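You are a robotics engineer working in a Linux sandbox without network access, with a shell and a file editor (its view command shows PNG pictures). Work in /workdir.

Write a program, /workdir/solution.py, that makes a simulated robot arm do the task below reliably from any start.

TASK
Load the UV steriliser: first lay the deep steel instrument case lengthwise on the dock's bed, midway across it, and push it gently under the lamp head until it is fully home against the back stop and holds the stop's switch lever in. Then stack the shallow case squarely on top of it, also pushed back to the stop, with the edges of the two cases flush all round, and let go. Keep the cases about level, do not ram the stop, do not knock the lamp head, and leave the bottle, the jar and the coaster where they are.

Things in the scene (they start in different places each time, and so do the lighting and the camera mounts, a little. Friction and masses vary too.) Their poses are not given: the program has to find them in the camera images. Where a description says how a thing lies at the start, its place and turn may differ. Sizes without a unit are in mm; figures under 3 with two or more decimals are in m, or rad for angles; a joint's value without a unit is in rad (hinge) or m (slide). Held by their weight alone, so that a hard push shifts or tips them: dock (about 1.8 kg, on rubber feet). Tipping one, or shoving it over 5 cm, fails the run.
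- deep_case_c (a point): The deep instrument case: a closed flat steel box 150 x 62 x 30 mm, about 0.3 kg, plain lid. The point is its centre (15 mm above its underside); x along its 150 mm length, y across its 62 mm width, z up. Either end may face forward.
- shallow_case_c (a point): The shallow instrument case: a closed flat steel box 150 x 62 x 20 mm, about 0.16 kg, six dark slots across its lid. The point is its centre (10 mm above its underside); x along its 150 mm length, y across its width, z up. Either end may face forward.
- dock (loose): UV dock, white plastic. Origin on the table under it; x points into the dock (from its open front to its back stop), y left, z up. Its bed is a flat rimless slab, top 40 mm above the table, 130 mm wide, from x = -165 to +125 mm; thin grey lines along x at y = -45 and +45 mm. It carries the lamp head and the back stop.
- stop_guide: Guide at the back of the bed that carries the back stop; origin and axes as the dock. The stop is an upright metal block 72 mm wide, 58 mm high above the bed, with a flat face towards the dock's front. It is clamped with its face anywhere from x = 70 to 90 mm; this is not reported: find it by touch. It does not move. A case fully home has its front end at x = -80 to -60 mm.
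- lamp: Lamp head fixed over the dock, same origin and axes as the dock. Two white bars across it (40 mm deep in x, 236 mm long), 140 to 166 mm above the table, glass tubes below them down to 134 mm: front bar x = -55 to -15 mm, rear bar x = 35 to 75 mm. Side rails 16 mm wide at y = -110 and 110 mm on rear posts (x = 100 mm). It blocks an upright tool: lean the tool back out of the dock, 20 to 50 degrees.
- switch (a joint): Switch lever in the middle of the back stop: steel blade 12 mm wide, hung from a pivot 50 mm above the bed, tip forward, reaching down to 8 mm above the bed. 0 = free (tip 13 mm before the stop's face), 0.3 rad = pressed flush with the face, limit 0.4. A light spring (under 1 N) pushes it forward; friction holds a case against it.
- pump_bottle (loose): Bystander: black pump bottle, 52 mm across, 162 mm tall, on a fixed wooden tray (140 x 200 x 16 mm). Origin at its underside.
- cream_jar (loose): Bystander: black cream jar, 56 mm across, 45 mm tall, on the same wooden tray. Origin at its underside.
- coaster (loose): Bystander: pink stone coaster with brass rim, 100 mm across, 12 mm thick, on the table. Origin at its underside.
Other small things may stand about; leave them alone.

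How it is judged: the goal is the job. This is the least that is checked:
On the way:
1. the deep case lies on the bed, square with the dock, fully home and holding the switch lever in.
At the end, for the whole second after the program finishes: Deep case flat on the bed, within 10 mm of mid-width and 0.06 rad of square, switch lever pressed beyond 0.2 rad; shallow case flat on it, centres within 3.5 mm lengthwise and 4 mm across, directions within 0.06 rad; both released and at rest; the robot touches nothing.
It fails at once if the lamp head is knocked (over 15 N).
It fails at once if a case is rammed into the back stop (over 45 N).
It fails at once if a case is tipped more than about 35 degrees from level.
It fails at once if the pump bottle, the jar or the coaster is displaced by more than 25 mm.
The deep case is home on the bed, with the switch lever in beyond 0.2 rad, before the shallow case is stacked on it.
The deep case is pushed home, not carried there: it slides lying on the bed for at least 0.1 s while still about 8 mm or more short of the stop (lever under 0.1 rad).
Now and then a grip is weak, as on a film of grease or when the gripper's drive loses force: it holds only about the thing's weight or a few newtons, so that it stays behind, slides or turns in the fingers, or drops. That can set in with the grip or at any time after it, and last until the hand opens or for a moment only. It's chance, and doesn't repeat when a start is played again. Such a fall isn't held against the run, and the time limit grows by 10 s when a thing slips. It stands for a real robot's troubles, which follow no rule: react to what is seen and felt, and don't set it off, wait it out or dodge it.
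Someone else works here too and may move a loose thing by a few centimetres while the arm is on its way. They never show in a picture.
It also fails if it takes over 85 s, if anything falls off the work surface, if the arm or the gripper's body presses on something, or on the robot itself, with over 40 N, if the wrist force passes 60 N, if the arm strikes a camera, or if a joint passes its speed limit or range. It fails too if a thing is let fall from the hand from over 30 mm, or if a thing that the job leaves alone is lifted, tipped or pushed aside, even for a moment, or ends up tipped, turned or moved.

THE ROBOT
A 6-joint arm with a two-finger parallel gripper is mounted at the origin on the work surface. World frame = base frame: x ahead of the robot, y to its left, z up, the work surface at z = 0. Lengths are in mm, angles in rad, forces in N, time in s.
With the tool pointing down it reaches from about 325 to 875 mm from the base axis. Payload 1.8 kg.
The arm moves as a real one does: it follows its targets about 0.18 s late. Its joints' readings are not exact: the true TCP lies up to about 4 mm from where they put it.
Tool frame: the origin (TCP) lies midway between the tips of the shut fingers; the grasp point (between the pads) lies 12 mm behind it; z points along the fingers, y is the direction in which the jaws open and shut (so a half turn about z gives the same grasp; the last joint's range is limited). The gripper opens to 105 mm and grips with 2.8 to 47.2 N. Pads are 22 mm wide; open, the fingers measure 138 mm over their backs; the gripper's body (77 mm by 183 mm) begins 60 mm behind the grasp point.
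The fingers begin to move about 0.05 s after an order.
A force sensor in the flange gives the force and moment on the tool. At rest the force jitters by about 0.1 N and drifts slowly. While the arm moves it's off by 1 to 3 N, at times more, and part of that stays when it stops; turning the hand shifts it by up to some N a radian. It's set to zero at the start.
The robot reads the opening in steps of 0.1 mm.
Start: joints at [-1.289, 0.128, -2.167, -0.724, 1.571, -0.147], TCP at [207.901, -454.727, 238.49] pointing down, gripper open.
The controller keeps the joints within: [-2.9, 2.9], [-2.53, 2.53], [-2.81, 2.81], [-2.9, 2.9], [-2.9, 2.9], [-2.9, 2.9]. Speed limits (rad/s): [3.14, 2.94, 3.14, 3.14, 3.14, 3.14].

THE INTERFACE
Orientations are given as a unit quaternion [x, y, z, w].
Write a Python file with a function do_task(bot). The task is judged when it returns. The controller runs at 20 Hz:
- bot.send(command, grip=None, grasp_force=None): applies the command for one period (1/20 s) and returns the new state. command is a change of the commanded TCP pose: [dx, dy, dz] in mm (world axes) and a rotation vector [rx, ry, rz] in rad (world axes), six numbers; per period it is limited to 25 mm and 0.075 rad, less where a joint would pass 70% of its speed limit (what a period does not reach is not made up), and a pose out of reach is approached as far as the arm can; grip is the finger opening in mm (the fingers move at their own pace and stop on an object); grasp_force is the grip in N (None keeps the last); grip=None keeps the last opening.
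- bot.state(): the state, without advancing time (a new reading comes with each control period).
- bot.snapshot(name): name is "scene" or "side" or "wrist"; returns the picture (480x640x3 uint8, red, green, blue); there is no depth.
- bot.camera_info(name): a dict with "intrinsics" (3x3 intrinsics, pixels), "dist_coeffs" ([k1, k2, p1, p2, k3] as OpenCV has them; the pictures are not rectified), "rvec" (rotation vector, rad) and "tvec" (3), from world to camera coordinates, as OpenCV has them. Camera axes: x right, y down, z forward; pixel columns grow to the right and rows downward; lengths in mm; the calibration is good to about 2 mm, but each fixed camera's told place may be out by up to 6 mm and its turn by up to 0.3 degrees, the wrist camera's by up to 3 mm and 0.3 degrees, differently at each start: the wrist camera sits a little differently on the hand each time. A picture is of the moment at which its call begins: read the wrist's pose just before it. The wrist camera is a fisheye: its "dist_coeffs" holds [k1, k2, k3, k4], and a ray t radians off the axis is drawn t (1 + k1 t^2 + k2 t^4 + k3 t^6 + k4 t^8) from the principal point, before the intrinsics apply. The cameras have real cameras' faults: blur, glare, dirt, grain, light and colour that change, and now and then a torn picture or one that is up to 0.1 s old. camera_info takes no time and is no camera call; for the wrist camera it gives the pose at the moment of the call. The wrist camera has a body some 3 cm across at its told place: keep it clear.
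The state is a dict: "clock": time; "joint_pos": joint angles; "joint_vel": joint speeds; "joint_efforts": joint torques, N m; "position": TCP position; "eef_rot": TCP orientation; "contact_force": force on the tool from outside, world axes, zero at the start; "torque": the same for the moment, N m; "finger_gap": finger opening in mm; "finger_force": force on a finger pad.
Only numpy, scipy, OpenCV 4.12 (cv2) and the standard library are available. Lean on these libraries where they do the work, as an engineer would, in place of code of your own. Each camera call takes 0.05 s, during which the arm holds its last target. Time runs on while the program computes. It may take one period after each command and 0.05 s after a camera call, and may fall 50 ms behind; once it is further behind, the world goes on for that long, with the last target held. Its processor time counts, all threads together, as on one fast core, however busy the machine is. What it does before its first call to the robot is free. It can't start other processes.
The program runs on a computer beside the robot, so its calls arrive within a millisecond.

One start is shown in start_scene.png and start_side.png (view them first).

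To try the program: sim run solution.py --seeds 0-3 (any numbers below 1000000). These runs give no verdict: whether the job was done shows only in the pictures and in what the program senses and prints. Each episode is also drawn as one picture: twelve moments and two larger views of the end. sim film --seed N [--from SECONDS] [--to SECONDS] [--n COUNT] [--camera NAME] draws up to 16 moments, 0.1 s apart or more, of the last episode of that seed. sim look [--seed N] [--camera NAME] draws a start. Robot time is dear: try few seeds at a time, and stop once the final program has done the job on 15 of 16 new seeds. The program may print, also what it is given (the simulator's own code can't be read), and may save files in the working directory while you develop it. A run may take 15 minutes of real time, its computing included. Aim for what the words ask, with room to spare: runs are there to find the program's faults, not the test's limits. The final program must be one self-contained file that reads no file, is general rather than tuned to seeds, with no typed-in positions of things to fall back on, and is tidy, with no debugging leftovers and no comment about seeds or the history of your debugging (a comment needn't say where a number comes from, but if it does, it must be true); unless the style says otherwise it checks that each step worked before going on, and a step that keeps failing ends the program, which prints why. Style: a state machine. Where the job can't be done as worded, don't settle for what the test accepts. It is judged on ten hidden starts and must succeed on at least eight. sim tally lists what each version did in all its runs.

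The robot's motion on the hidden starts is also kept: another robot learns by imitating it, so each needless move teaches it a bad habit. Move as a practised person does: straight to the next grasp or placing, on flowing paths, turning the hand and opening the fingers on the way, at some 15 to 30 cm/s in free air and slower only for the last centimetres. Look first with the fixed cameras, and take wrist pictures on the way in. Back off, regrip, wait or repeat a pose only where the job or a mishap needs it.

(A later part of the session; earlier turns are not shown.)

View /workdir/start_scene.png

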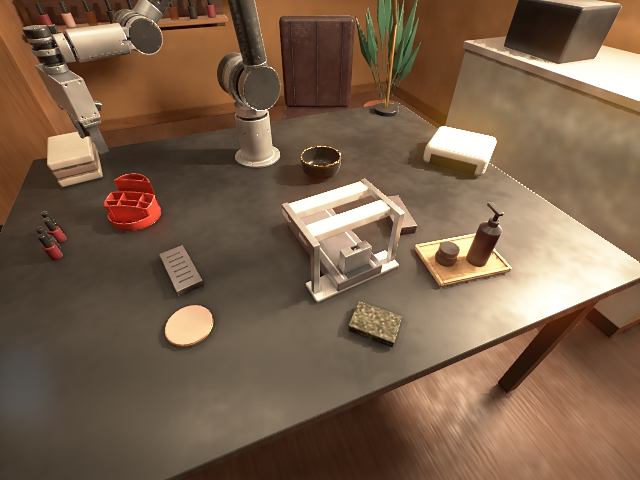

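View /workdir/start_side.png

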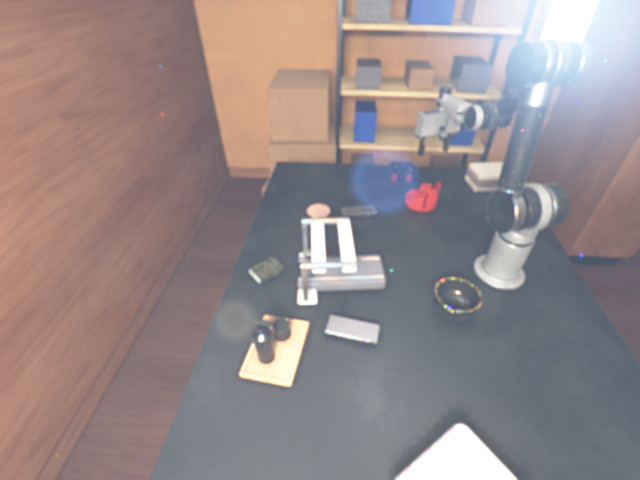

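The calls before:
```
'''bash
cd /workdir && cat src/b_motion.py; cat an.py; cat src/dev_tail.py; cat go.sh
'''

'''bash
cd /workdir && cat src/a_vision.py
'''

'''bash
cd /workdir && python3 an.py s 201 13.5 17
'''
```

```text

# ---------------------------------------------------------------- arm and paths

PERIOD = 0.05
BUMP_FORCE = 12.0  # a sudden force beyond this means that the hand has met something
SHOULDER_HEIGHT, SIDE_OFFSET, UPPER_ARM, FOREARM, WRIST_LINK, TOOL_LINK = 277.0, 73.1, 393.7, 321.2, 203.7, 216.2
WRIST_RADIUS = 45.0
CAMERA_BOX = np.array([(66, 6, -170), (97, 37, -138)])
REAR_LUG_BOX = np.array([(-52, -25, -110), (-26, 25, -72)])
WRIST_LINK_BOX = np.array([(-245, -36, -252), (36, 36, -180)])
FINGERTIP = 11.0  # the fingertips' leading edge lies this far along the tool's x axis


def hand_pose(frame, x, y, z, lean):
    """TCP at a point of a level frame, jaws across its x axis, the tool leaning back from that axis."""
    return frame @ pose((x, y, z), (0, -lean, 0)) @ pose(rotvec=(np.pi, 0, 0))


def pushing_pose(frame, x, y, z, lean):
    """As hand_pose(), but with the fingertips' leading edge at the point."""
    return hand_pose(frame, x, y, z, lean) @ pose((-FINGERTIP, 0, 0))


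def arm_joints(hands):
    """Joint angles for TCP poses, and the wrist joint's distance from the base axis and its height."""
    axis = hands[..., :3, 2]
    x, y, z = np.moveaxis(hands[..., :3, 3] - TOOL_LINK * axis, -1, 0)
    swing = np.arctan2(y, x) - np.arcsin(np.minimum(SIDE_OFFSET / np.hypot(x, y), 1))
    outward = np.stack([np.cos(swing), np.sin(swing), 0 * swing], axis=-1)
    sideways = np.cross((0, 0, 1), outward)
    link = np.cross(axis, sideways)
    pitch = np.arctan2(np.sum(link * outward, axis=-1), link[..., 2])
    radius = x * np.cos(swing) + y * np.sin(swing) - WRIST_LINK * np.sin(pitch)
    height = z - WRIST_LINK * np.cos(pitch)
    span = np.hypot(radius, height - SHOULDER_HEIGHT)
    elbow = np.arccos(np.clip((span ** 2 - UPPER_ARM ** 2 - FOREARM ** 2) / (2 * UPPER_ARM * FOREARM), -1, 1))
    shoulder = (np.arctan2(radius, height - SHOULDER_HEIGHT)
                - np.arctan2(FOREARM * np.sin(elbow), UPPER_ARM + FOREARM * np.cos(elbow)))
    bend = np.arccos(-np.sum(axis * sideways, axis=-1))
    twist = np.arctan2(-np.sum(link * hands[..., :3, 1], axis=-1), np.sum(link * hands[..., :3, 0], axis=-1))
    return np.stack([swing, shoulder, -elbow, pitch - shoulder - elbow, bend, twist], axis=-1), radius, height


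def arm_slack(hands):
    """Roughly how many mm are to spare before the arm folds too tightly or its wrist hangs too low."""
    joints, radius, height = arm_joints(hands)
    return np.min([(joints[..., 2] + 2.78) * 300, (joints[..., 3] + 2.84) * 150,
                   radius - 130, height - WRIST_RADIUS - 80])


def box_points(frame, boxes, spacing):
    """Points along the edges of boxes, in the world."""
    points = []
    for low, high in boxes:
        for axis in range(3):
            ticks = [(low[k], high[k]) for k in range(3)]
            ticks[axis] = np.linspace(low[axis], high[axis], int((high[axis] - low[axis]) / spacing) + 2)
            points += itertools.product(*ticks)
    return transform(frame, np.unique(points, axis=0))


def clearances(hands, boxes, points):
    """For each TCP pose, the least distance from boxes that move with the hand to points in the world."""
    local = np.swapaxes(transform(np.linalg.inv(hands), points), -1, -2).astype(np.float32, order="C")
    least = np.inf
    for low, high in np.asarray(boxes, np.float32)[..., None]:
        outside = np.maximum(low - local, local - high)
        distance = np.sqrt(np.square(np.maximum(outside, 0)).sum(axis=-2)) + np.minimum(outside.max(axis=-2), 0)
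        least = np.minimum(least, distance.min(axis=-1))
    return least


def wrist_link_frames(hands):
    """The tool frames with the last joint's turn taken out."""
    frames = hands.copy()
    frames[:, :3, :3] = hands[:, :3, :3] @ Rotation.from_euler("z", -arm_joints(hands)[0][:, 5:]).as_matrix()
    return frames


# Boxes are to stay `margin` away from points in the world; `frames` gives their poses from the TCP's.
Hazard = namedtuple("Hazard", "boxes points margin frames", defaults=[np.asarray])


def slack(hands, hazards, keep_ends=False):
    """Room to spare along TCP poses. With keep_ends, no more is asked than the first and last pose have."""
    spare = [arm_slack(hands) - (min(0, arm_slack(hands[[0, -1]]) - 1) if keep_ends else 0)]
    for boxes, points, margin, frames in hazards:
        if min(spare) < -20:
            break
        room = clearances(frames(hands), boxes, points)
        spare.append(room.min() - (min(margin, room[0] - 1, room[-1] - 1) if keep_ends else margin))
    return min(spare)


def curve(start, waypoints, goal, samples):
    """TCP poses along a smooth curve that rounds off the waypoints; the hand has turned well before its end."""
    control = np.array([start[:3, 3], *waypoints, goal[:3, 3]])
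    degree = min(2, len(control) - 1)
    knots = np.pad(np.linspace(0, 1, len(control) - degree + 1), degree, mode="edge")
    dense = BSpline(knots, control, degree)(np.linspace(0, 1, 200))
    along = np.r_[0, np.cumsum(np.linalg.norm(np.diff(dense, axis=0), axis=1) + 1e-6)]
    share = np.linspace(0, 1, samples)
    turned = 0.5 - 0.5 * np.cos(np.pi * np.clip((share - 0.04) / 0.78, 0, 1))
    hands = np.tile(np.eye(4), (samples, 1, 1))
    hands[:, :3, :3] = Rotation.from_rotvec(turned[:, None] * difference(start, goal)[3:]).as_matrix() @ start[:3, :3]
    hands[:, :3, 3] = np.transpose([np.interp(share * along[-1], along, dense[:, k]) for k in range(3)])
    return hands


def shortest_clear(start, routes, goal, hazards):
    """The shortest of the routes (lists of waypoints) that keeps the margins, or else the roomiest."""
    def length(route):
        return np.linalg.norm(np.diff([start[:3, 3], *route, goal[:3, 3]], axis=0), axis=1).sum()

    tried = []
    for route in sorted(routes, key=lambda route: round(length(route) / 5)):
        tried.append((slack(curve(start, route, goal, 32), hazards, keep_ends=True), route))
        if tried[-1][0] >= -1:
            break
    return max(tried, key=lambda entry: entry[0])


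class Move:
    """A timed curve whose goal may be nudged while the arm follows it."""

    def __init__(self, start, waypoints, goal, speed=260.0, start_speed=0.0, braking=450.0):
        self.hands = curve(start, waypoints, goal, 150)
        self.goal = goal
        steps = np.diff(self.hands[:, :3, 3], axis=0)
        lengths = np.linalg.norm(steps, axis=1) + 1e-6
        self.length = self.remaining = lengths.sum()
        turns = Rotation.from_matrix(self.hands[1:, :3, :3] @ np.swapaxes(self.hands[:-1, :3, :3], 1, 2)).magnitude()
        bend = np.linalg.norm(np.gradient(steps / lengths[:, None], axis=0), axis=1) / lengths
        limit = np.minimum(speed, np.minimum(np.sqrt(900 / (bend + 1e-6)), 1.05 * lengths / (turns + 1e-9)))
        limit[0], limit[-1] = max(start_speed, np.sqrt(350 * lengths[0])), np.sqrt(braking * lengths[-1] / 2)
        ahead = np.cumsum(lengths)[None] - np.cumsum(lengths)[:, None]
        speeds = np.sqrt(limit ** 2 + 2 * np.where(ahead > 0, braking, -700.0) * ahead).min(axis=1)
        self.times = np.r_[0, np.cumsum(lengths / speeds)]
        self.time, self.nudge = 0.0, np.zeros(6)

    def advance(self, seconds):
        self.time += seconds
        last = len(self.hands) - 1
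        place = np.interp(self.time, self.times, np.arange(last + 1))
        self.remaining = self.length * (1 - place / last)
        self.nudge += 0.25 * (difference(self.hands[-1], self.goal) * min(1, 1.4 * place / last) - self.nudge)
        index = min(int(place), last - 1)
        between = (place - index) * difference(self.hands[index], self.hands[index + 1])
        return displaced(self.hands[index], between + self.nudge)

    def rest(self):
        """Poses along what is left of the move, as nudged towards its goal."""
        hands = self.hands[self.times > self.time][::-4]
        return np.array([displaced(hand, difference(self.hands[-1], self.goal)) for hand in hands] + [self.goal])


class Arm:
    """The robot, commanded by absolute TCP poses."""

    def __init__(self, bot):
        self.bot = bot
        self.trail = []
        self.steady_force = np.zeros(3)
        self.note(bot.state())
        self.target = self.hand
        self.velocity = np.zeros(3)

    def note(self, state):
        self.clock, self.gap = state["clock"], state["finger_gap"]
        self.force, self.pinch = np.array(state["contact_force"]), state["finger_force"]
        self.jolt = np.linalg.norm(self.force - self.steady_force)  # the sensor's slow drift taken out
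        self.steady_force += 0.04 * (self.force - self.steady_force)
        self.hand = pose(state["position"], Rotation.from_quat(state["eef_rot"]).as_rotvec())
        self.trail = self.trail[-5:] + [(self.clock, self.hand)]

    def step(self, target=None, grip=None, grasp_force=None):
        """One period towards a pose, within the controller's limits so that it drops no part of the step."""
        target = self.target if target is None else target
        change = difference(self.target, target)
        joints = arm_joints(np.array([self.target, target]))[0]
        change /= max(1, np.linalg.norm(change[:3]) / 23, np.linalg.norm(change[3:]) / 0.07,
                      np.abs(joints[1] - joints[0]).max() / 0.09)
        self.target, self.velocity = displaced(self.target, change), change[:3] / PERIOD
        self.note(self.bot.send(change, grip, grasp_force))

    def follow(self, move, grip=None, grip_delay=0.0):
        """Yields after each period of a move, and gently makes up for time spent on pictures."""
        owed = 0.0
        while move.remaining > 0:
            extra = min(owed, PERIOD / 2)
            self.step(move.advance(PERIOD + extra), grip if move.time > grip_delay else None)
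            sent = self.clock
            yield
            owed = min(owed - extra + self.clock - sent, PERIOD)

    def halt(self):
        """Take back the target's lead over the arm."""
        here = self.hand
        for _ in range(3):
            self.step(here)
            if separation(self.target, here) < 1:
                break

    def settle(self, goal, tolerance):
        """Let the lagging arm catch up with a goal; tells whether it did."""
        for _ in range(12):
            if separation(self.hand, goal) < tolerance:
                return True
            if self.jolt > BUMP_FORCE:
                break
            self.step(goal)
        return False

    def set_fingers(self, gap, tolerance=2.0):
        for _ in range(25):
            self.step(grip=gap)
            if abs(self.gap - gap) < tolerance:
                return True
        return False

    def look(self, camera="wrist"):
        self.note(self.bot.state())
        hand, gap, info = self.hand, self.gap, self.bot.camera_info(camera)
        ages = [(self.clock - clock, earlier @ np.linalg.inv(hand))
                for clock, earlier in self.trail if self.clock - clock < 0.11]
        view = View(self.bot.snapshot(camera), info, hand, gap, ages)
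        self.note(self.bot.state())
        return view

    def look_around(self):
        return [self.look("scene"), self.look("side")]

import pickle,sys
from solution import *
import solution as S
np.set_printoptions(precision=1,suppress=True,linewidth=190,floatmode='fixed')
def hp(s): return pose(s['position'],Rotation.from_quat(s['eef_rot']).as_rotvec())
def load(s): return pickle.load(open(f'data/r{s}.pkl','rb'))
if __name__=='__main__':
  L=load(sys.argv[2]);t0,t1=float(sys.argv[3]),float(sys.argv[4]);ev=int(sys.argv[5]) if len(sys.argv)>5 else 1
  if sys.argv[1]=='s':
    D=L['ev'][-1][2];cmd=L['pics'][0]['state']['position'].copy()
    for k,(st,c,g,r) in enumerate(L['steps']):
        cmd=cmd+c[:3]
        if t0<=r['clock']<=t1 and k%ev==0:
            H=relative(D,hp(r));print('%.2f %-6s'%(r['clock'],st[:6]),H[:3,3],'l%.0f'%np.degrees(np.arcsin(H[0,2])),'c',D[:3,:3].T@c[:3],'lag',D[:3,:3].T@(cmd-r['position']),'F',D[:3,:3].T@r['contact_force'],'g%.1f f%.0f'%(r['finger_gap'],r['finger_force']))
  else:
    out=[]
    for p in [p for p in L['pics'] if t0<=p['state']['clock']<=t1][::ev]:
        v=View(p['im'],p['info'],hp(p['state']),p['state']['finger_gap']);im=p['im'][:,:,::-1].copy();o=''
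        for nm in sorted({f[0] for f in p['fits']}):
            f=max((f for f in p['fits'] if f[0]==nm),key=lambda f:evidence(Fit(*f[2])));T=f[2][0];P=transform(T,getattr(S,nm).points)
            for u in v.project(P)[v.sees(P,f[3])]: cv2.circle(im,tuple(np.rint(u).astype(int).tolist()),1,(0,255,0) if 'DOCK' in nm else (0,0,255),-1)
            o+=' | %s %s yaw%.1f tilt%.0f s%.2f n%d'%(nm[:5],T[:3,3],np.degrees(yaw_of(T)),np.degrees(tilt_of(T)),*f[2][1:])
        lab='%.2f %s'%(p['state']['clock'],p['st']);print(lab,o);cv2.putText(im,lab,(200,390),0,.7,(0,255,255),2);out.append(im[:400])
    out=out[:12]
    while len(out)%3: out.append(0*out[0])
    cv2.imwrite('pics/an.png',np.vstack([np.hstack(out[i:i+3]) for i in range(0,len(out),3)]))

# ======== development logging only
import pickle as _pk, time as _tm, traceback as _tb
_LOG={'steps':[],'pics':[],'ev':[]}
FAULT=None
class _Bot:
    def __init__(s,b): s.b=b; s.st='-'; s.t0=0; s.L=None
    def send(s,c,g=None,f=None):
        if FAULT: g,f=FAULT(s,g,f)
        r=s.b.send(c,g,f); _LOG['steps'].append((s.st,np.array(c),g,r)); return r
    def state(s): return s.b.state()
    def camera_info(s,n): return s.b.camera_info(n)
    def snapshot(s,n):
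        st=s.b.state();i=s.b.camera_info(n);im=s.b.snapshot(n);_LOG['pics'].append(dict(st=s.st,cam=n,state=st,info=i,im=im,fits=[]));return im
_refine=refine
def refine(views,outline,guess,spread,radii,blockers=()):
    f=_refine(views,outline,guess,spread,radii,blockers)
    nm=[k for k in('DOCK_OUTLINE','PLAIN_LID','SLOTTED_LID','TRAY_OUTLINE') if globals()[k] is outline][0]
    _LOG['pics'][-1]['fits'].append((nm,guess,tuple(f),list(blockers),spread));return f
def do_task(bot):
    b=_Bot(bot);L=Loader(b);b.L=L;st=L.survey;seq=[]
    try:
        while st:
            b.st=st.__name__;b.t0=L.arm.clock;c_=L.case;seq.append('%s@%.1f'%(b.st,L.arm.clock));st=st()
            _LOG['ev'].append((b.st,L.arm.clock,L.dock,L.case.name,L.case.pose,L.case.hold))
            if b.st in('get_behind','push','check'): seq[-1]+='(y%.1f)'%relative(L.dock,c_.pose)[1,3]
    except Failure as e: print('Stopped:',e)
    except Exception: print(_tb.format_exc()[-600:])
    finally:
        print(' '.join(seq))
        for c in(L.deep,L.shallow):
            if c.home is not None: print(c.name,'touch %.1f seen'%c.front,np.round(c.home[:2,3]-(75,0),1),end='; ')
        try:
            b.st='end'
            if L.shallow.home is not None:
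                x=L.shallow.front-105;L.go([],pushing_pose(L.dock,x,21,85,L.pushing_lean(x,21)));L.arm.step();L.arm.step()
                _LOG['stack']=L.dock@L.shallow.home
            for n in('wrist',): b.snapshot(n)
        except BaseException: pass
        fn='/workdir/data/g_%d.pkl'%_tm.time_ns();_pk.dump(_LOG,open(fn,'wb'));print('\n'+fn)
#!/bin/bash
cd /workdir; cat src/a_vision.py src/b_motion.py src/c_task.py > solution.py; cat solution.py src/dev_tail.py $2 > dev.py
sim run dev.py --seeds $1 | awk '/^seed [0-9]*:/{s=$2;sub(":","",s)} /data\/g_/{system("mv "$1" data/r"s".pkl");next} {sub(/\(forces smoothed.*limit\)/,"");print}'
```

```text
"""Load the UV steriliser: the deep case onto the bed, then the shallow case on top of it.

Each case is taken across its width with the hand leaning back, laid down as far into the dock
as the lamp head allows, let go, and pushed home by touch with two fingertips on its end.
The fixed cameras find the things; wrist pictures taken on the way refine and check them.
Units are mm, rad, N and s. Poses are 4x4 matrices.
"""
import itertools
from collections import Counter, namedtuple

import cv2
import numpy as np
from scipy.interpolate import BSpline
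from scipy.spatial.transform import Rotation

cv2.setNumThreads(1)

# ---------------------------------------------------------------- geometry

HALF_LENGTH, HALF_WIDTH = 75.0, 31.0
DEEP_HEIGHT, SHALLOW_HEIGHT = 30.0, 20.0
SLOTS_X = np.arange(-50.0, 51.0, 20.0)
BED_TOP, BAR_TOP, RAIL_TOP = 40.0, 166.0, 170.5
STOP_RANGE = (70.0, 90.0)

# Boxes are (low corner, high corner) in the frame of the thing they belong to.
BED_BOXES = np.array([[(-165, -65, 0), (125, 65, BED_TOP)], [(70, -120, 0), (130, 120, 8)]], float)
STOP_BOXES = np.array([[(70, -36, BED_TOP), (115, 36, 98)]], float)
LAMP_BOXES = np.array([[(-55, -118, 138), (-15, 118, BAR_TOP)], [(35, -118, 138), (75, 118, BAR_TOP)],
                       [(-55, 102, 156), (110, 118, RAIL_TOP)], [(-55, -118, 156), (110, -102, RAIL_TOP)],
                       [(90, 102, 0), (110, 118, 156)], [(90, -118, 0), (110, -102, 156)]], float)
LAMP_HULL = np.concatenate([[[(-55, -118, 138), (110, 118, RAIL_TOP)]], LAMP_BOXES[-2:]])
DOCK_BOXES = np.concatenate([BED_BOXES, STOP_BOXES, LAMP_BOXES])
DOCK_SHADE = DOCK_BOXES + [[-5], [5]]  # what it may hide, given the doubt about its pose
TRAY_BOXES = np.array([[(-100, -70, 0), (100, 70, 16)], [(-75, -35, 45), (75, 35, 180)]], float)  # and its load
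BODY_BOX = np.array([(-26, -91.5, -175), (26, 91.5, -72)])
HOUSING_BOX = np.array([(-25, -91.5, -175), (25, 91.5, -88)])  # the part of the gripper's body that blocks the view


def pose(position=(0, 0, 0), rotvec=(0, 0, 0)):
    matrix = np.eye(4)
    matrix[:3, :3] = cv2.Rodrigues(np.array(rotvec, float))[0]
    matrix[:3, 3] = position
    return matrix


def level_pose(x, y, z=0.0, yaw=0.0):
    return pose((x, y, z), (0, 0, yaw))


def yaw_of(matrix):
    return np.arctan2(matrix[1, 0], matrix[0, 0])


def tilt_of(matrix):
    return np.arccos(np.clip(matrix[2, 2], -1, 1))


def levelled(matrix, z):
    return level_pose(matrix[0, 3], matrix[1, 3], z, yaw_of(matrix))


def relative(frame, matrix):
    return np.linalg.solve(frame, matrix)


def transform(matrix, points):
    """Points moved by one pose, or by each of a stack of poses."""
    return points @ np.swapaxes(matrix[..., :3, :3], -1, -2) + matrix[..., None, :3, 3]


def difference(start, end):
    """Shift and rotation vector, in world axes, that take one pose to the other."""
    turn = Rotation.from_matrix(end[:3, :3] @ start[:3, :3].T).as_rotvec()
    return np.r_[end[:3, 3] - start[:3, 3], turn]


def separation(first, second):
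    """Distance between two poses, a turn counting as the shift it makes at a case's end."""
    return np.linalg.norm(difference(first, second) * np.repeat([1, HALF_LENGTH], 3))


def displaced(matrix, change):
    """The inverse of difference()."""
    result = pose(rotvec=change[3:]) @ matrix
    result[:3, 3] = matrix[:3, 3] + change[:3]
    return result


def case_boxes(height):
    """A case's frame is at the middle of its lid."""
    return np.array([[(-HALF_LENGTH, -HALF_WIDTH, -height), (HALF_LENGTH, HALF_WIDTH, 0)]])


def finger_boxes(gap):
    inner, outer = gap / 2, gap / 2 + 16
    return np.array([[(-13, inner, -88), (13, outer, 1)], [(-13, -outer, -88), (13, -inner, 1)]])


# ---------------------------------------------------------------- vision

class Outline:
    """Level, straight edges of a thing: (x0, y0, x1, y1, z, sign).

    Sign 1: brighter to the left of the edge, seen from above. Sign 0: brighter on either side.
    """

    def __init__(self, edges, spacing):
        self.edges = np.array(edges, float)
        self.spacing = spacing
        points, tangents, owners = [], [], []
        for index, (x0, y0, x1, y1, z, _) in enumerate(self.edges):
            along = np.array([x1 - x0, y1 - y0, 0])
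            length = np.linalg.norm(along)
            count = max(1, round(length / spacing))
            points += [(x0, y0, z) + along * (k + 0.5) / count for k in range(count)]
            tangents += [along / length] * count
            owners += [index] * count
        self.points, self.tangents, self.owners = np.array(points), np.array(tangents), np.array(owners)
        self.lefts = np.cross((0, 0, 1), self.tangents)
        self.signs = self.edges[self.owners, 5]


def band_along_x(x0, x1, y0, y1, z, sign):
    return [(x0, y0, x1, y0, z, sign), (x1, y1, x0, y1, z, sign)]


def band_along_y(x0, x1, y0, y1, z, sign):
    return [(x0, y1, x0, y0, z, sign), (x1, y0, x1, y1, z, sign)]


LID = (-HALF_LENGTH, HALF_LENGTH, -HALF_WIDTH, HALF_WIDTH, 0, 0)
LID_SIDES, LID_ENDS = band_along_x(*LID), band_along_y(*LID)
SLOT_EDGES = [edge for x in SLOTS_X for edge in
              band_along_y(x + 2.5, x - 2.5, -12, 12, 0, 1) + band_along_x(x - 2.5, x + 2.5, 18, -18, 0, 1)]
PLAIN_LID = Outline(LID_SIDES + LID_ENDS, 8)
SLOTTED_LID = Outline(LID_SIDES + 3 * LID_ENDS + SLOT_EDGES, 8)  # only the ends tell one slot from the next
TRAY_OUTLINE = Outline(band_along_x(-100, 100, -70, 70, 16, 1) + band_along_y(-100, 100, -70, 70, 16, 1), 12)
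DOCK_OUTLINE = Outline(
    band_along_y(-55, -15, -100, 100, BAR_TOP, 1) + band_along_y(35, 75, -100, 100, BAR_TOP, 1)
    + band_along_x(-55, 108, -118, 118, RAIL_TOP, 0) + band_along_x(-55, 108, -102, 102, RAIL_TOP, 0)
    + band_along_x(-165, 65, -65, 65, BED_TOP, 0) + band_along_y(-165, 125, -65, 65, BED_TOP, 0)
    + band_along_x(-158, 65, -47, -43, BED_TOP, 1) + band_along_x(-158, 65, 43, 47, BED_TOP, 1), 12)

HALF_TURN = np.radians(np.arange(-90, 90, 7.5))

# support: share of the visible outline that lies on edges in the pictures; count: its sample points.
Fit = namedtuple("Fit", "pose support count")


class View:
    """One picture with its camera model, and the hand as it was at that moment."""

    def __init__(self, picture, info, hand, gap, ages=()):
        self.info = {key: np.asarray(info[key], float) for key in ("rvec", "tvec", "intrinsics", "dist_coeffs")}
        self.eye = np.linalg.inv(pose(info["tvec"], info["rvec"]))[:3, 3]
        self.hand, self.gap = hand, gap
        self.ages = ages  # for each age the picture may have, the correction to a pose found in it
        grey = cv2.cvtColor(picture, cv2.COLOR_RGB2GRAY).astype(np.float32)
        self.grey = cv2.GaussianBlur(grey, (0, 0), 0.7)
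        grain = np.median(np.abs(self.grey[2::4, ::4] - self.grey[:-2:4, ::4]))
        self.faint = 0.7 + 0.7 * grain  # weakest slope, in grey levels per pixel, that counts as an edge

    def apparent(self, matrix):
        """Where a thing at rest seems to be in a wrist picture, for each age the picture may have."""
        return [relative(correction, matrix) for _, correction in self.ages]

    def undelayed(self, found, expected):
        """A pose found in a wrist picture, corrected if the picture's being old explains its surprise."""
        _, best = min(((age, correction @ found) for age, correction in self.ages),
                      key=lambda option: 30 * option[0] + separation(option[1], expected))
        return best if separation(best, expected) < 7 else found

    def project(self, points):
        lens = cv2.fisheye if len(self.info["dist_coeffs"]) == 4 else cv2
        flat = np.ascontiguousarray(points, float).reshape(-1, 1, 3)
        pixels = lens.projectPoints(flat, *self.info.values())[0]
        return pixels.reshape(*points.shape[:-1], 2).astype(np.float32)

    def sample(self, pixels):
        return cv2.remap(self.grey, pixels.astype(np.float32), None, cv2.INTER_LINEAR,
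                         borderMode=cv2.BORDER_REPLICATE)

    def sees(self, points, blockers):
        """Which points are in the picture and hidden neither by the hand nor by (pose, boxes) blockers."""
        pixels = self.project(points)
        seen = ((pixels > 6) & (pixels < np.array(self.grey.shape[::-1]) - 7)).all(axis=1)
        for frame, boxes in [(self.hand, np.array([HOUSING_BOX, *finger_boxes(self.gap)])), *blockers]:
            local = transform(np.linalg.inv(frame), np.vstack([self.eye, points]))
            rays = local[1:] - local[0] + 1e-9
            hits = (boxes[:, :, None] - local[0]) / rays
            enter, leave = hits.min(axis=1).max(axis=2), hits.max(axis=1).min(axis=2)
            seen &= ~((enter < leave) & (leave > 0) & (enter < 1 - 3 / np.linalg.norm(rays, axis=1))).any(axis=0)
        return seen

    def edge_fields(self, corner, shape, cell, z, blockers):
        """Edges in the level plane z, seen from above: two signed channels and two blind to sign."""
        rows, columns = shape[0] // 4, shape[1] // 4
        x, y = np.meshgrid(np.arange(columns) * 4 + 1.5, np.arange(rows) * 4 + 1.5)
        grid = np.dstack([corner[0] + x * cell, corner[1] + y * cell, np.full_like(x, z)])
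        plane = self.sample(cv2.resize(self.project(grid), None, fx=4, fy=4))
        seen = self.sees(grid.reshape(-1, 3), blockers).reshape(rows, columns).astype(np.float32)
        gx, gy = (cv2.Sobel(plane, -1, *order, scale=0.125) for order in ((1, 0), (0, 1)))
        slope = cv2.magnitude(gx, gy) + 1e-6
        weight = slope / (slope + 2 * self.faint) * (cv2.resize(seen, None, fx=4, fy=4) > 0.8)
        cos, sin = gx / slope, gy / slope
        return (np.dstack([cos, sin, cos * cos - sin * sin, 2 * cos * sin]) * weight[..., None]).astype(np.float32)

    def edge_offsets(self, outline, matrix, chosen, radius):
        """For chosen outline points: pixels to the best edge across them, its slope, and the pixel normal."""
        base, half = outline.points[chosen], outline.tangents[chosen] * outline.spacing / 2
        pixel, ahead, left = self.project(transform(matrix, np.stack([base, base + half,
                                                                      base + outline.lefts[chosen]])))
        along = ahead - pixel
        normal = along[:, ::-1] * (1, -1) / np.linalg.norm(along, axis=1, keepdims=True)
        normal *= np.sign(np.sum(normal * (left - pixel), axis=1, keepdims=True))
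        steps = np.arange(-radius - 1, radius + 1.1, 0.5)
        across = pixel[:, None] + normal[:, None] * steps[:, None]
        profile = np.mean([self.sample(across + along[:, None] * k) for k in np.linspace(-0.8, 0.8, 5)], axis=0)
        slope = profile[:, 2:] - profile[:, :-2]
        slope = np.where(outline.signs[chosen, None] > 0, slope, np.abs(slope))
        before, here, after = slope[:, :-2], slope[:, 1:-1], slope[:, 2:]
        peak = np.where((here >= before) & (here > after) & (here > 0), here, 0)
        best = np.arange(len(pixel)), np.argmax(np.sqrt(peak) * np.exp(-0.5 * (steps[2:-2] / radius) ** 2), axis=1)
        bend = np.minimum(before[best] - 2 * here[best] + after[best], -1e-6)
        offset = steps[2:-2][best[1]] + np.clip(0.25 * (before[best] - after[best]) / bend, -0.25, 0.25)
        return offset, peak[best], normal


def search(views, outline, z, low, high, yaws, cell, count=1, blockers=()):
    """The best few level poses of an outline at height z, with its origin between the corners low and high."""
    reach = int(np.linalg.norm(outline.edges[:, :4].reshape(-1, 2), axis=1).max() / cell) + 2
    corner = np.array(low, float) - reach * cell
    shape = (np.ceil((np.subtract(high, low) / cell + 2 * reach + 1) / 4).astype(int) * 4)[::-1]
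    fields = {level: sum(view.edge_fields(corner, shape, cell, z + level, blockers) for view in views)
              for level in set(outline.edges[:, 4])}
    scores = []
    for yaw in yaws:
        turn = level_pose(0, 0, 0, yaw)[:2, :2]
        templates = {level: np.zeros((2 * reach + 1, 2 * reach + 1, 4), np.float32) for level in fields}
        for x0, y0, x1, y1, level, sign in outline.edges:
            ends = np.rint((np.array([(x0, y0), (x1, y1)]) @ turn.T / cell + reach) * 16).astype(int).tolist()
            left = yaw + np.arctan2(y1 - y0, x1 - x0) + np.pi / 2
            signed = 1.0 if sign else 0.3
            ink = (signed * np.cos(left), signed * np.sin(left),
                   (1 - signed) * np.cos(2 * left), (1 - signed) * np.sin(2 * left))
            cv2.line(templates[level], *ends, ink, shift=4)
        scores.append(sum(cv2.matchTemplate(fields[level], templates[level], cv2.TM_CCORR) for level in fields))
    best, which = np.max(scores, axis=0), np.argmax(scores, axis=0)
    found = []
    for _ in range(count):
        spot = cv2.minMaxLoc(best)[3]
        found.append(level_pose(*(low + np.array(spot) * cell), z, yaws[which[spot[::-1]]]))
        cv2.circle(best, spot, int(18 / cell), -1e3, -1)
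    return found


# Expected error of a first guess: shifts along, then turns about, the thing's x, y and z axes.
ON_TABLE = (15, 15, 0.01, 1e-4, 1e-4, 0.2)
LEVEL = (15, 15, 6, 1e-4, 1e-4, 0.2)
TILTED = (15, 15, 15, 0.15, 0.15, 0.2)
GRIPPED = (5, 3, 4, 1e-4, 1e-4, 0.003)
SQUARED = (4, 4, 1, 1e-4, 1e-4, 1e-3)
IN_HAND = (10, 2, 6, 1e-4, 0.2, 0.02)
UNMOVED = (0.5, 0.5, 1, 1e-4, 1e-3, 1e-3)


def refine(views, outline, guess, spread, radii, blockers=()):
    """Draw an outline onto the pictures' edges, seeking them within each of radii (pixels) in turn."""
    matrix, moved = guess, np.zeros(6)
    prior = 1 / np.square(spread)
    nudges = np.diag([0.5, 0.5, 0.5, 0.005, 0.005, 0.005])
    sights = [(view, view.sees(transform(guess, outline.points), blockers)) for view in views]
    sights = [(view, chosen) for view, chosen in sights if chosen.sum() >= 6]
    if not sights:
        return Fit(guess, 0.0, 0)
    for radius in radii:
        trials = np.array([matrix] + [matrix @ pose(nudge[:3], nudge[3:]) for nudge in nudges])
        rows, offsets, trust = [], [], []
        for view, chosen in sights:
            offset, slope, normal = view.edge_offsets(outline, matrix, chosen, radius)
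            pixels = view.project(transform(trials, outline.points[chosen]))
            rows.append(np.sum((pixels[1:] - pixels[0]) * normal, axis=2).T / nudges.diagonal())
            offsets.append(offset)
            trust.append(np.clip(slope / view.faint - 0.5, 0, 2) / 2)
        rows, offsets, trust = np.vstack(rows), np.concatenate(offsets), np.concatenate(trust)
        step = np.zeros(6)
        for scale in radius * np.array([1, 0.5, 0.3, 0.25, 0.25]):
            weighted = rows.T * (trust / (1 + ((offsets - rows @ step) / scale) ** 2) ** 2)
            step = np.linalg.solve(weighted @ rows + np.diag(prior), weighted @ offsets - prior * moved)
        matrix, moved = matrix @ pose(step[:3], step[3:]), moved + step
    on_edge = []
    for view, chosen in sights:
        offset, slope, _ = view.edge_offsets(outline, matrix, chosen, 3)
        on_edge += list((np.abs(offset) < 1.2) & (slope > view.faint))
    return Fit(matrix, float(np.mean(on_edge)), len(on_edge))


def evidence(fit):
    """Ranks fits: good support counts for more when more of the outline is in sight."""
    return (fit.support - 0.4) * np.sqrt(fit.count)


def refine_apart(views, outline, guess, shifts, blockers):
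    """Fit in each fixed camera by itself, as their calibrations differ, and average the results."""
    fits = [max((refine([view], outline, guess @ level_pose(*shift), ON_TABLE, (3, 2), blockers)
                 for shift in shifts), key=evidence) for view in views]
    change = np.average([difference(guess, fit.pose) for fit in fits], axis=0,
                        weights=[max(evidence(fit), 0.1) ** 2 for fit in fits])
    count = sum(fit.count for fit in fits)
    return Fit(displaced(guess, change), sum(fit.support * fit.count for fit in fits) / max(count, 1), count)


def slot_contrast(views, lid, blockers):
    """How strongly a lid's brightness ripples at the pitch of the slots: 0 if plain, up to about 0.07."""
    x, y = np.meshgrid(np.arange(-59.0, 60.0, 2.0), np.arange(-12.0, 13.0, 4.0))
    points = transform(lid, np.dstack([x, y, np.zeros_like(x)]))
    contrasts, judged = [], False
    for view in views:
        seen = view.sees(points.reshape(-1, 3), blockers).reshape(x.shape)
        if seen.mean() > 0.4:
            grey = view.sample(view.project(points))
            level = np.median(grey[seen])
            ripple = np.clip((grey - cv2.blur(grey, (10, 1))) / (level + 10), -0.06, 0.06) * seen
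            waves = 2 * (ripple * np.exp(2j * np.pi * x / 20)).mean(axis=0).reshape(len(SLOTS_X), -1).mean(axis=1)
            contrasts.append(np.hypot(np.median(waves.real), np.median(waves.imag)))
            judged |= level < 240 and seen.mean() > 0.8
    # A lid that is hidden or washed out in every picture ranks between plain and slotted.
    return max(contrasts + [0.0 if judged else 0.01])


def facing(matrix, heading):
    """A case's pose with the end that points more nearly along heading as its far end."""
    return matrix if np.cos(yaw_of(matrix) - heading) >= 0 else matrix @ level_pose(0, 0, 0, np.pi)


def overlaps(lid, frame, half_size):
    """Whether a case reaches over the rectangle about a frame's origin."""
    return (np.abs(transform(relative(frame, lid), PLAIN_LID.points)[:, :2]) < half_size).all(axis=1).any()


def find_dock(views):
    """The dock within the arm's reach, its open front towards the robot."""
    guess, = search(views, DOCK_OUTLINE, 0, (420, -280), (800, 280), np.radians(np.arange(-28, 29, 4)), 6)
    return refine_apart(views, DOCK_OUTLINE, guess, [(0, -13), (0, 0), (0, 13)], [(guess, DOCK_BOXES)])


def find_tray(views, dock):
    """The bystanders' tray, or None."""
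    blockers = [(dock, DOCK_SHADE)]
    guess, = search(views, TRAY_OUTLINE, 0, (300, -600), (900, 600), HALF_TURN, 9, 1, blockers)
    fit = refine_apart(views, TRAY_OUTLINE, guess, [(0, 0)], blockers)
    return fit.pose if fit.support > 0.45 else None


def find_lids(views, dock, tray):
    """Case-sized lids on the table within the arm's reach, the most convincing first."""
    blockers = [(dock, DOCK_SHADE)]
    taken = [(dock @ level_pose(-20, 0), (140, 60)), (dock @ level_pose(100, 0), (25, 118))]
    if tray is not None:
        taken.append((tray, (85, 55)))
    guesses = search(views, PLAIN_LID, (DEEP_HEIGHT + SHALLOW_HEIGHT) / 2, (300, -500), (740, 500),
                     HALF_TURN, 5, 20, blockers)
    guesses = [guess for guess in guesses if not any(overlaps(guess, *area) for area in taken)][:8]
    fits = [refine_apart(views, PLAIN_LID, facing(guess, yaw_of(dock)), [(0, 0)], blockers) for guess in guesses]
    lids = []
    for fit in sorted(fits, key=evidence, reverse=True):
        if all(np.linalg.norm((fit.pose - lid.pose)[:2, 3]) > 100 for lid in lids):
            lids.append(fit)
    # The foot of a case's end face can pass for the end of its lid, so other lengthwise places are tried.
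    lids = [max([lid] + [refine_apart(views, PLAIN_LID, lid.pose @ level_pose(shift, 0), [(0, 0)], blockers)
                         for shift in (-26, 26)], key=evidence) for lid in lids[:3]]
    return sorted(lids, key=evidence, reverse=True)


def locate_lid(view, outline, expected, blockers):
    """A level lid in a wrist picture, sought at its expected pose and then around it."""
    def fit_from(guess):
        return refine([view], outline, guess, LEVEL, (7, 4, 2), blockers)

    def merit(fit):
        found = view.undelayed(fit.pose, expected)
        wrong_height = max(abs(found[2, 3] - expected[2, 3]) - 4, 0)
        return evidence(fit) - 0.4 * (separation(found, expected) > 14) - 0.1 * wrong_height

    in_place = max(map(fit_from, view.apparent(expected)), key=evidence)
    if in_place.support > 0.95 and separation(in_place.pose, expected) < 8:
        return in_place
    centre, yaws = expected[:2, 3], yaw_of(expected) + np.arange(-0.4, 0.41, 0.08)
    guesses = search([view], outline, expected[2, 3], centre - 55, centre + 55, yaws, 2.7, 2, blockers)
    best = max([in_place, *map(fit_from, guesses)], key=evidence)
    # A lid also fits fairly well a slot or two further along, so those places compete.
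    others = [fit_from(levelled(best.pose, expected[2, 3]) @ level_pose(shift, 0)) for shift in (0, -20, 20, -40, 40)]
    return max([in_place, best, *others], key=merit)
```

```text
13.52 reach  [-242.2  226.1   12.8] l20 c [-0.1  0.1  0.0] lag [ 0.4  1.3 -3.8] F [ 0.2 -0.9  0.1] g96.0 f0
13.57 grasp  [-242.1  226.3   11.7] l20 c [0.0 0.0 0.0] lag [ 0.2  1.1 -2.7] F [ 0.4 -0.7  0.3] g96.0 f0
13.72 grasp  [-241.6  226.8   10.9] l20 c [0.0 0.0 0.0] lag [-0.2  0.5 -1.9] F [ 0.0 -1.6  0.1] g75.3 f0
13.77 grasp  [-241.5  226.9   10.9] l20 c [0.0 0.0 0.0] lag [-0.3  0.5 -1.9] F [ 0.1 -1.2  0.0] g65.9 f0
13.82 grasp  [-241.4  226.9   10.9] l20 c [0.0 0.0 0.0] lag [-0.4  0.4 -1.9] F [-0.3 -1.3  1.1] g61.7 f42
13.87 grasp  [-241.4  227.0   10.9] l20 c [0.0 0.0 0.0] lag [-0.4  0.4 -1.9] F [-0.3 -1.4  1.6] g61.7 f42
13.97 carry  [-241.3  227.0   10.9] l21 c [ 0.0 -0.0  1.4] lag [-0.5  0.4 -0.5] F [-0.5 -1.3  3.6] g61.7 f42
14.02 carry  [-241.3  227.0   10.8] l21 c [ 0.1 -0.1  2.1] lag [-0.4  0.2  1.6] F [ 0.1 -1.3  1.6] g61.8 f28
14.07 carry  [-241.3  227.0   10.8] l21 c [ 0.4 -0.5  4.0] lag [-0.0 -0.3  5.6] F [ 0.4 -1.6  1.5] g61.8 f25
14.12 carry  [-241.3  227.0   10.9] l21 c [ 1.0 -1.5  5.5] lag [ 1.0 -1.8 11.0] F [-0.6 -1.6 -2.7] g61.8 f25
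14.17 carry  [-240.8  227.3   12.1] l21 c [ 2.1 -3.0  6.6] lag [ 2.6 -5.2 16.3] F [ 0.7 -1.2 -3.3] g61.8 f25
14.22 carry  [-240.6  227.4   14.7] l21 c [ 3.4 -5.0  7.0] lag [  5.8 -10.3  20.8] F [ 0.4 -1.7 -3.6] g61.8 f25
14.27 carry  [-240.3  226.7   19.6] l21 c [ 4.8 -7.1  7.0] lag [ 10.4 -16.6  22.9] F [-0.4 -1.2 -3.3] g61.7 f42
14.32 carry  [-238.4  224.8   26.4] l21 c [ 5.8 -8.4  6.2] lag [ 14.2 -23.2  22.3] F [-0.4 -0.4 -1.8] g61.7 f42
14.37 carry  [-234.8  221.2   34.0] l21 c [ 6.1 -8.9  5.2] lag [ 16.7 -28.5  19.9] F [ 1.1 -2.1 -2.1] g61.7 f42
14.42 carry  [-230.0  215.8   41.4] l21 c [ 6.3 -9.2  4.4] lag [ 18.3 -32.3  16.9] F [ 0.7 -0.7 -1.0] g61.7 f42
14.52 put_ba [-219.7  201.5   52.5] l21 c [ 0.0  0.0 -0.8] lag [  8.0 -17.9   4.9] F [-0.3 -1.2 -1.0] g61.7 f42
14.57 put_ba [-216.1  195.6   55.4] l21 c [-0.0 -0.0 -2.5] lag [  4.4 -12.1  -0.5] F [ 0.6 -1.3  0.0] g61.7 f42
14.62 put_ba [-214.1  191.8   56.4] l21 c [ 0.0  0.0 -4.2] lag [ 2.4 -8.3 -5.7] F [ 1.0 -1.5 -1.8] g61.7 f42
14.67 put_ba [-212.7  189.7   57.0] l21 c [ 0.0  0.0 -5.8] lag [  0.9  -6.2 -12.1] F [ 0.0 -0.8 -2.5] g61.7 f42
14.72 put_ba [-211.4  188.4   57.5] l21 c [ 0.0 -0.0 -5.7] lag [ -0.4  -4.9 -18.3] F [ 0.3 -0.6 -0.7] g61.7 f42
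14.77 put_ba [-211.4  187.1   55.1] l21 c [-0.0 -0.0 -5.2] lag [ -0.3  -3.6 -21.1] F [ 1.0 -0.3 -0.0] g61.7 f42
14.82 put_ba [-212.9  185.6   49.7] l21 c [ 0.0  0.0 -4.7] lag [  1.1  -2.0 -20.4] F [-1.7 -1.4 -0.9] g61.7 f42
14.87 put_ba [-214.2  184.4   43.2] l21 c [ 0.0  0.0 -4.2] lag [  2.4  -0.9 -18.2] F [-0.8 -0.4 -2.0] g61.7 f42
14.92 put_ba [-214.8  183.9   37.0] l21 c [ 0.0  0.0 -3.7] lag [  3.1  -0.4 -15.8] F [-0.8  0.2 -3.0] g61.7 f42
14.97 put_ba [-215.2  183.6   31.6] l21 c [ 0.0  0.0 -3.2] lag [  3.4  -0.1 -13.6] F [-0.5 -1.0 -2.2] g61.7 f42
15.02 put_ba [-215.3  183.5   26.9] l21 c [ 0.0  0.0 -2.7] lag [  3.6   0.0 -11.6] F [ 0.2 -1.4 -1.4] g61.7 f42
15.07 put_ba [-215.0  183.5   23.0] l21 c [ 0.0  0.0 -2.2] lag [  3.3   0.0 -10.0] F [ 0.9 -1.4 -1.7] g61.7 f42
15.12 put_ba [-214.4  183.5   19.8] l21 c [-0.0 -0.0 -1.7] lag [ 2.7  0.0 -8.5] F [-0.0 -1.8 -2.3] g61.7 f42
15.17 put_ba [-213.8  183.4   17.1] l21 c [ 0.0  0.0 -1.2] lag [ 2.0  0.1 -7.1] F [-0.6 -1.3 -1.0] g61.7 f42
15.22 put_ba [-212.9  183.4   15.4] l21 c [ 0.0  0.0 -0.7] lag [ 1.2  0.1 -6.1] F [-0.6 -1.4  2.8] g61.7 f42
15.27 put_ba [-212.2  183.4   14.2] l21 c [ 0.0  0.0 -0.3] lag [ 0.4  0.1 -5.2] F [ 0.2 -1.2  3.4] g61.7 f42
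15.32 put_ba [-211.8  183.3   13.0] l21 c [ 0.0  0.0 -0.0] lag [ 0.1  0.2 -4.0] F [-0.0 -1.1  3.4] g61.7 f42
15.37 put_ba [-211.7  183.2   12.0] l21 c [0.0 0.0 0.0] lag [-0.1  0.3 -3.0] F [-0.2 -1.3  3.6] g61.7 f42
15.42 put_ba [-211.3  183.2   11.9] l21 c [0.0 0.0 0.0] lag [-0.5  0.3 -2.9] F [-0.9 -1.3  7.2] g61.7 f42
15.47 put_ba [-211.0  183.2   11.9] l21 c [0.0 0.0 0.0] lag [-0.7  0.3 -2.9] F [-1.3 -1.4  8.1] g61.7 f42
15.52 put_ba [-210.9  183.2   11.9] l21 c [0.0 0.0 0.0] lag [-0.8  0.3 -2.9] F [-1.4 -1.3  8.0] g61.7 f42
15.57 put_ba [-210.9  183.2   11.9] l21 c [0.0 0.0 0.0] lag [-0.9  0.3 -2.9] F [-0.9 -1.4  7.5] g61.7 f42
15.62 put_ba [-210.8  183.2   11.9] l21 c [0.0 0.0 0.0] lag [-0.9  0.3 -2.9] F [-1.1 -1.2  7.6] g61.7 f42
15.67 put_ba [-210.8  183.2   11.9] l21 c [0.0 0.0 0.0] lag [-1.0  0.3 -2.9] F [-0.8 -1.2  7.4] g61.7 f42
15.72 put_ba [-210.8  183.2   11.9] l21 c [0.0 0.0 0.0] lag [-1.0  0.3 -2.9] F [-1.1 -1.2  7.2] g61.7 f42
15.77 put_ba [-210.8  183.2   11.9] l21 c [0.0 0.0 0.0] lag [-1.0  0.3 -2.9] F [-0.9 -1.2  7.6] g61.7 f42
15.82 put_ba [-210.8  183.2   11.9] l21 c [0.0 0.0 0.0] lag [-1.0  0.3 -2.9] F [-0.9 -1.4  7.6] g61.7 f42
15.87 put_ba [-210.8  183.3   11.9] l21 c [0.0 0.0 0.0] lag [-1.0  0.3 -2.9] F [-1.3 -1.3  7.5] g61.7 f42
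15.92 put_ba [-210.8  183.3   11.9] l21 c [0.0 0.0 0.0] lag [-1.0  0.3 -2.9] F [-1.1 -1.3  7.6] g61.7 f42
15.97 regrip [-210.8  183.3   11.9] l21 c [0.0 0.0 0.0] lag [-1.0  0.3 -2.9] F [-1.1 -0.8  7.5] g61.7 f42
16.02 regrip [-211.0  183.4   11.7] l21 c [0.0 0.0 0.0] lag [-0.8  0.1 -2.7] F [ 0.2 -0.4  0.4] g65.8 f0
16.07 regrip [-211.1  183.4   11.4] l21 c [0.0 0.0 0.0] lag [-0.7  0.2 -2.4] F [ 0.0 -0.6  0.1] g73.4 f0
16.12 regrip [-211.3  183.3   11.1] l21 c [0.0 0.0 0.0] lag [-0.5  0.2 -2.1] F [ 0.3 -0.9  0.1] g78.9 f0
16.22 grasp  [-211.4  183.2   10.7] l21 c [0.0 0.0 0.0] lag [-0.3  0.3 -1.7] F [ 0.2 -0.9 -0.2] g81.7 f0
16.37 grasp  [-211.5  183.2   10.6] l21 c [0.0 0.0 0.0] lag [-0.3  0.3 -1.6] F [-2.4 -0.4  0.8] g61.7 f36
16.42 grasp  [-211.5  183.2   10.6] l21 c [0.0 0.0 0.0] lag [-0.3  0.3 -1.6] F [ 0.5 -0.9 -0.2] g61.7 f42
16.52 carry  [-211.5  183.2   10.6] l21 c [ 0.0 -0.0  1.3] lag [-0.2  0.3 -0.3] F [ 0.3 -0.8 -0.1] g61.7 f42
16.57 carry  [-211.5  183.2   10.6] l21 c [ 0.1 -0.1  2.1] lag [-0.2  0.2  1.8] F [ 0.5 -0.8  0.1] g61.7 f42
16.62 carry  [-211.5  183.2   10.6] l21 c [ 0.3 -0.5  4.0] lag [ 0.2 -0.3  5.8] F [-0.9 -0.3  5.8] g61.7 f42
16.67 carry  [-211.5  183.2   10.6] l21 c [ 0.9 -1.2  5.6] lag [ 1.1 -1.5 11.5] F [-0.9  0.6  6.3] g61.7 f42
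16.72 carry  [-211.2  182.7   10.8] l21 c [ 1.9 -2.6  6.8] lag [ 2.8 -3.6 18.1] F [-0.6 -0.4 -1.7] g61.7 f42
16.77 carry  [-210.6  182.1   12.8] l21 c [ 3.3 -4.4  7.5] lag [ 5.4 -7.4 23.5] F [ 0.0  0.5 -4.1] g61.7 f42
16.82 carry  [-209.4  180.5   17.6] l21 c [ 4.8 -6.5  7.5] lag [  9.1 -12.3  26.2] F [-0.2 -0.1 -3.0] g61.7 f42
16.87 carry  [-207.1  178.1   24.3] l21 c [ 5.9 -8.0  6.8] lag [ 12.6 -17.9  26.3] F [-1.1 -1.1 -1.5] g61.7 f42
16.92 carry  [-203.4  174.4   31.9] l21 c [ 6.3 -8.5  5.6] lag [ 15.2 -22.7  24.3] F [-1.0 -0.9 -1.3] g61.7 f42
16.97 carry  [-198.6  169.2   39.7] l21 c [ 6.6 -8.9  4.7] lag [ 17.0 -26.4  21.3] F [ 1.1 -1.2 -2.0] g61.7 f42
```

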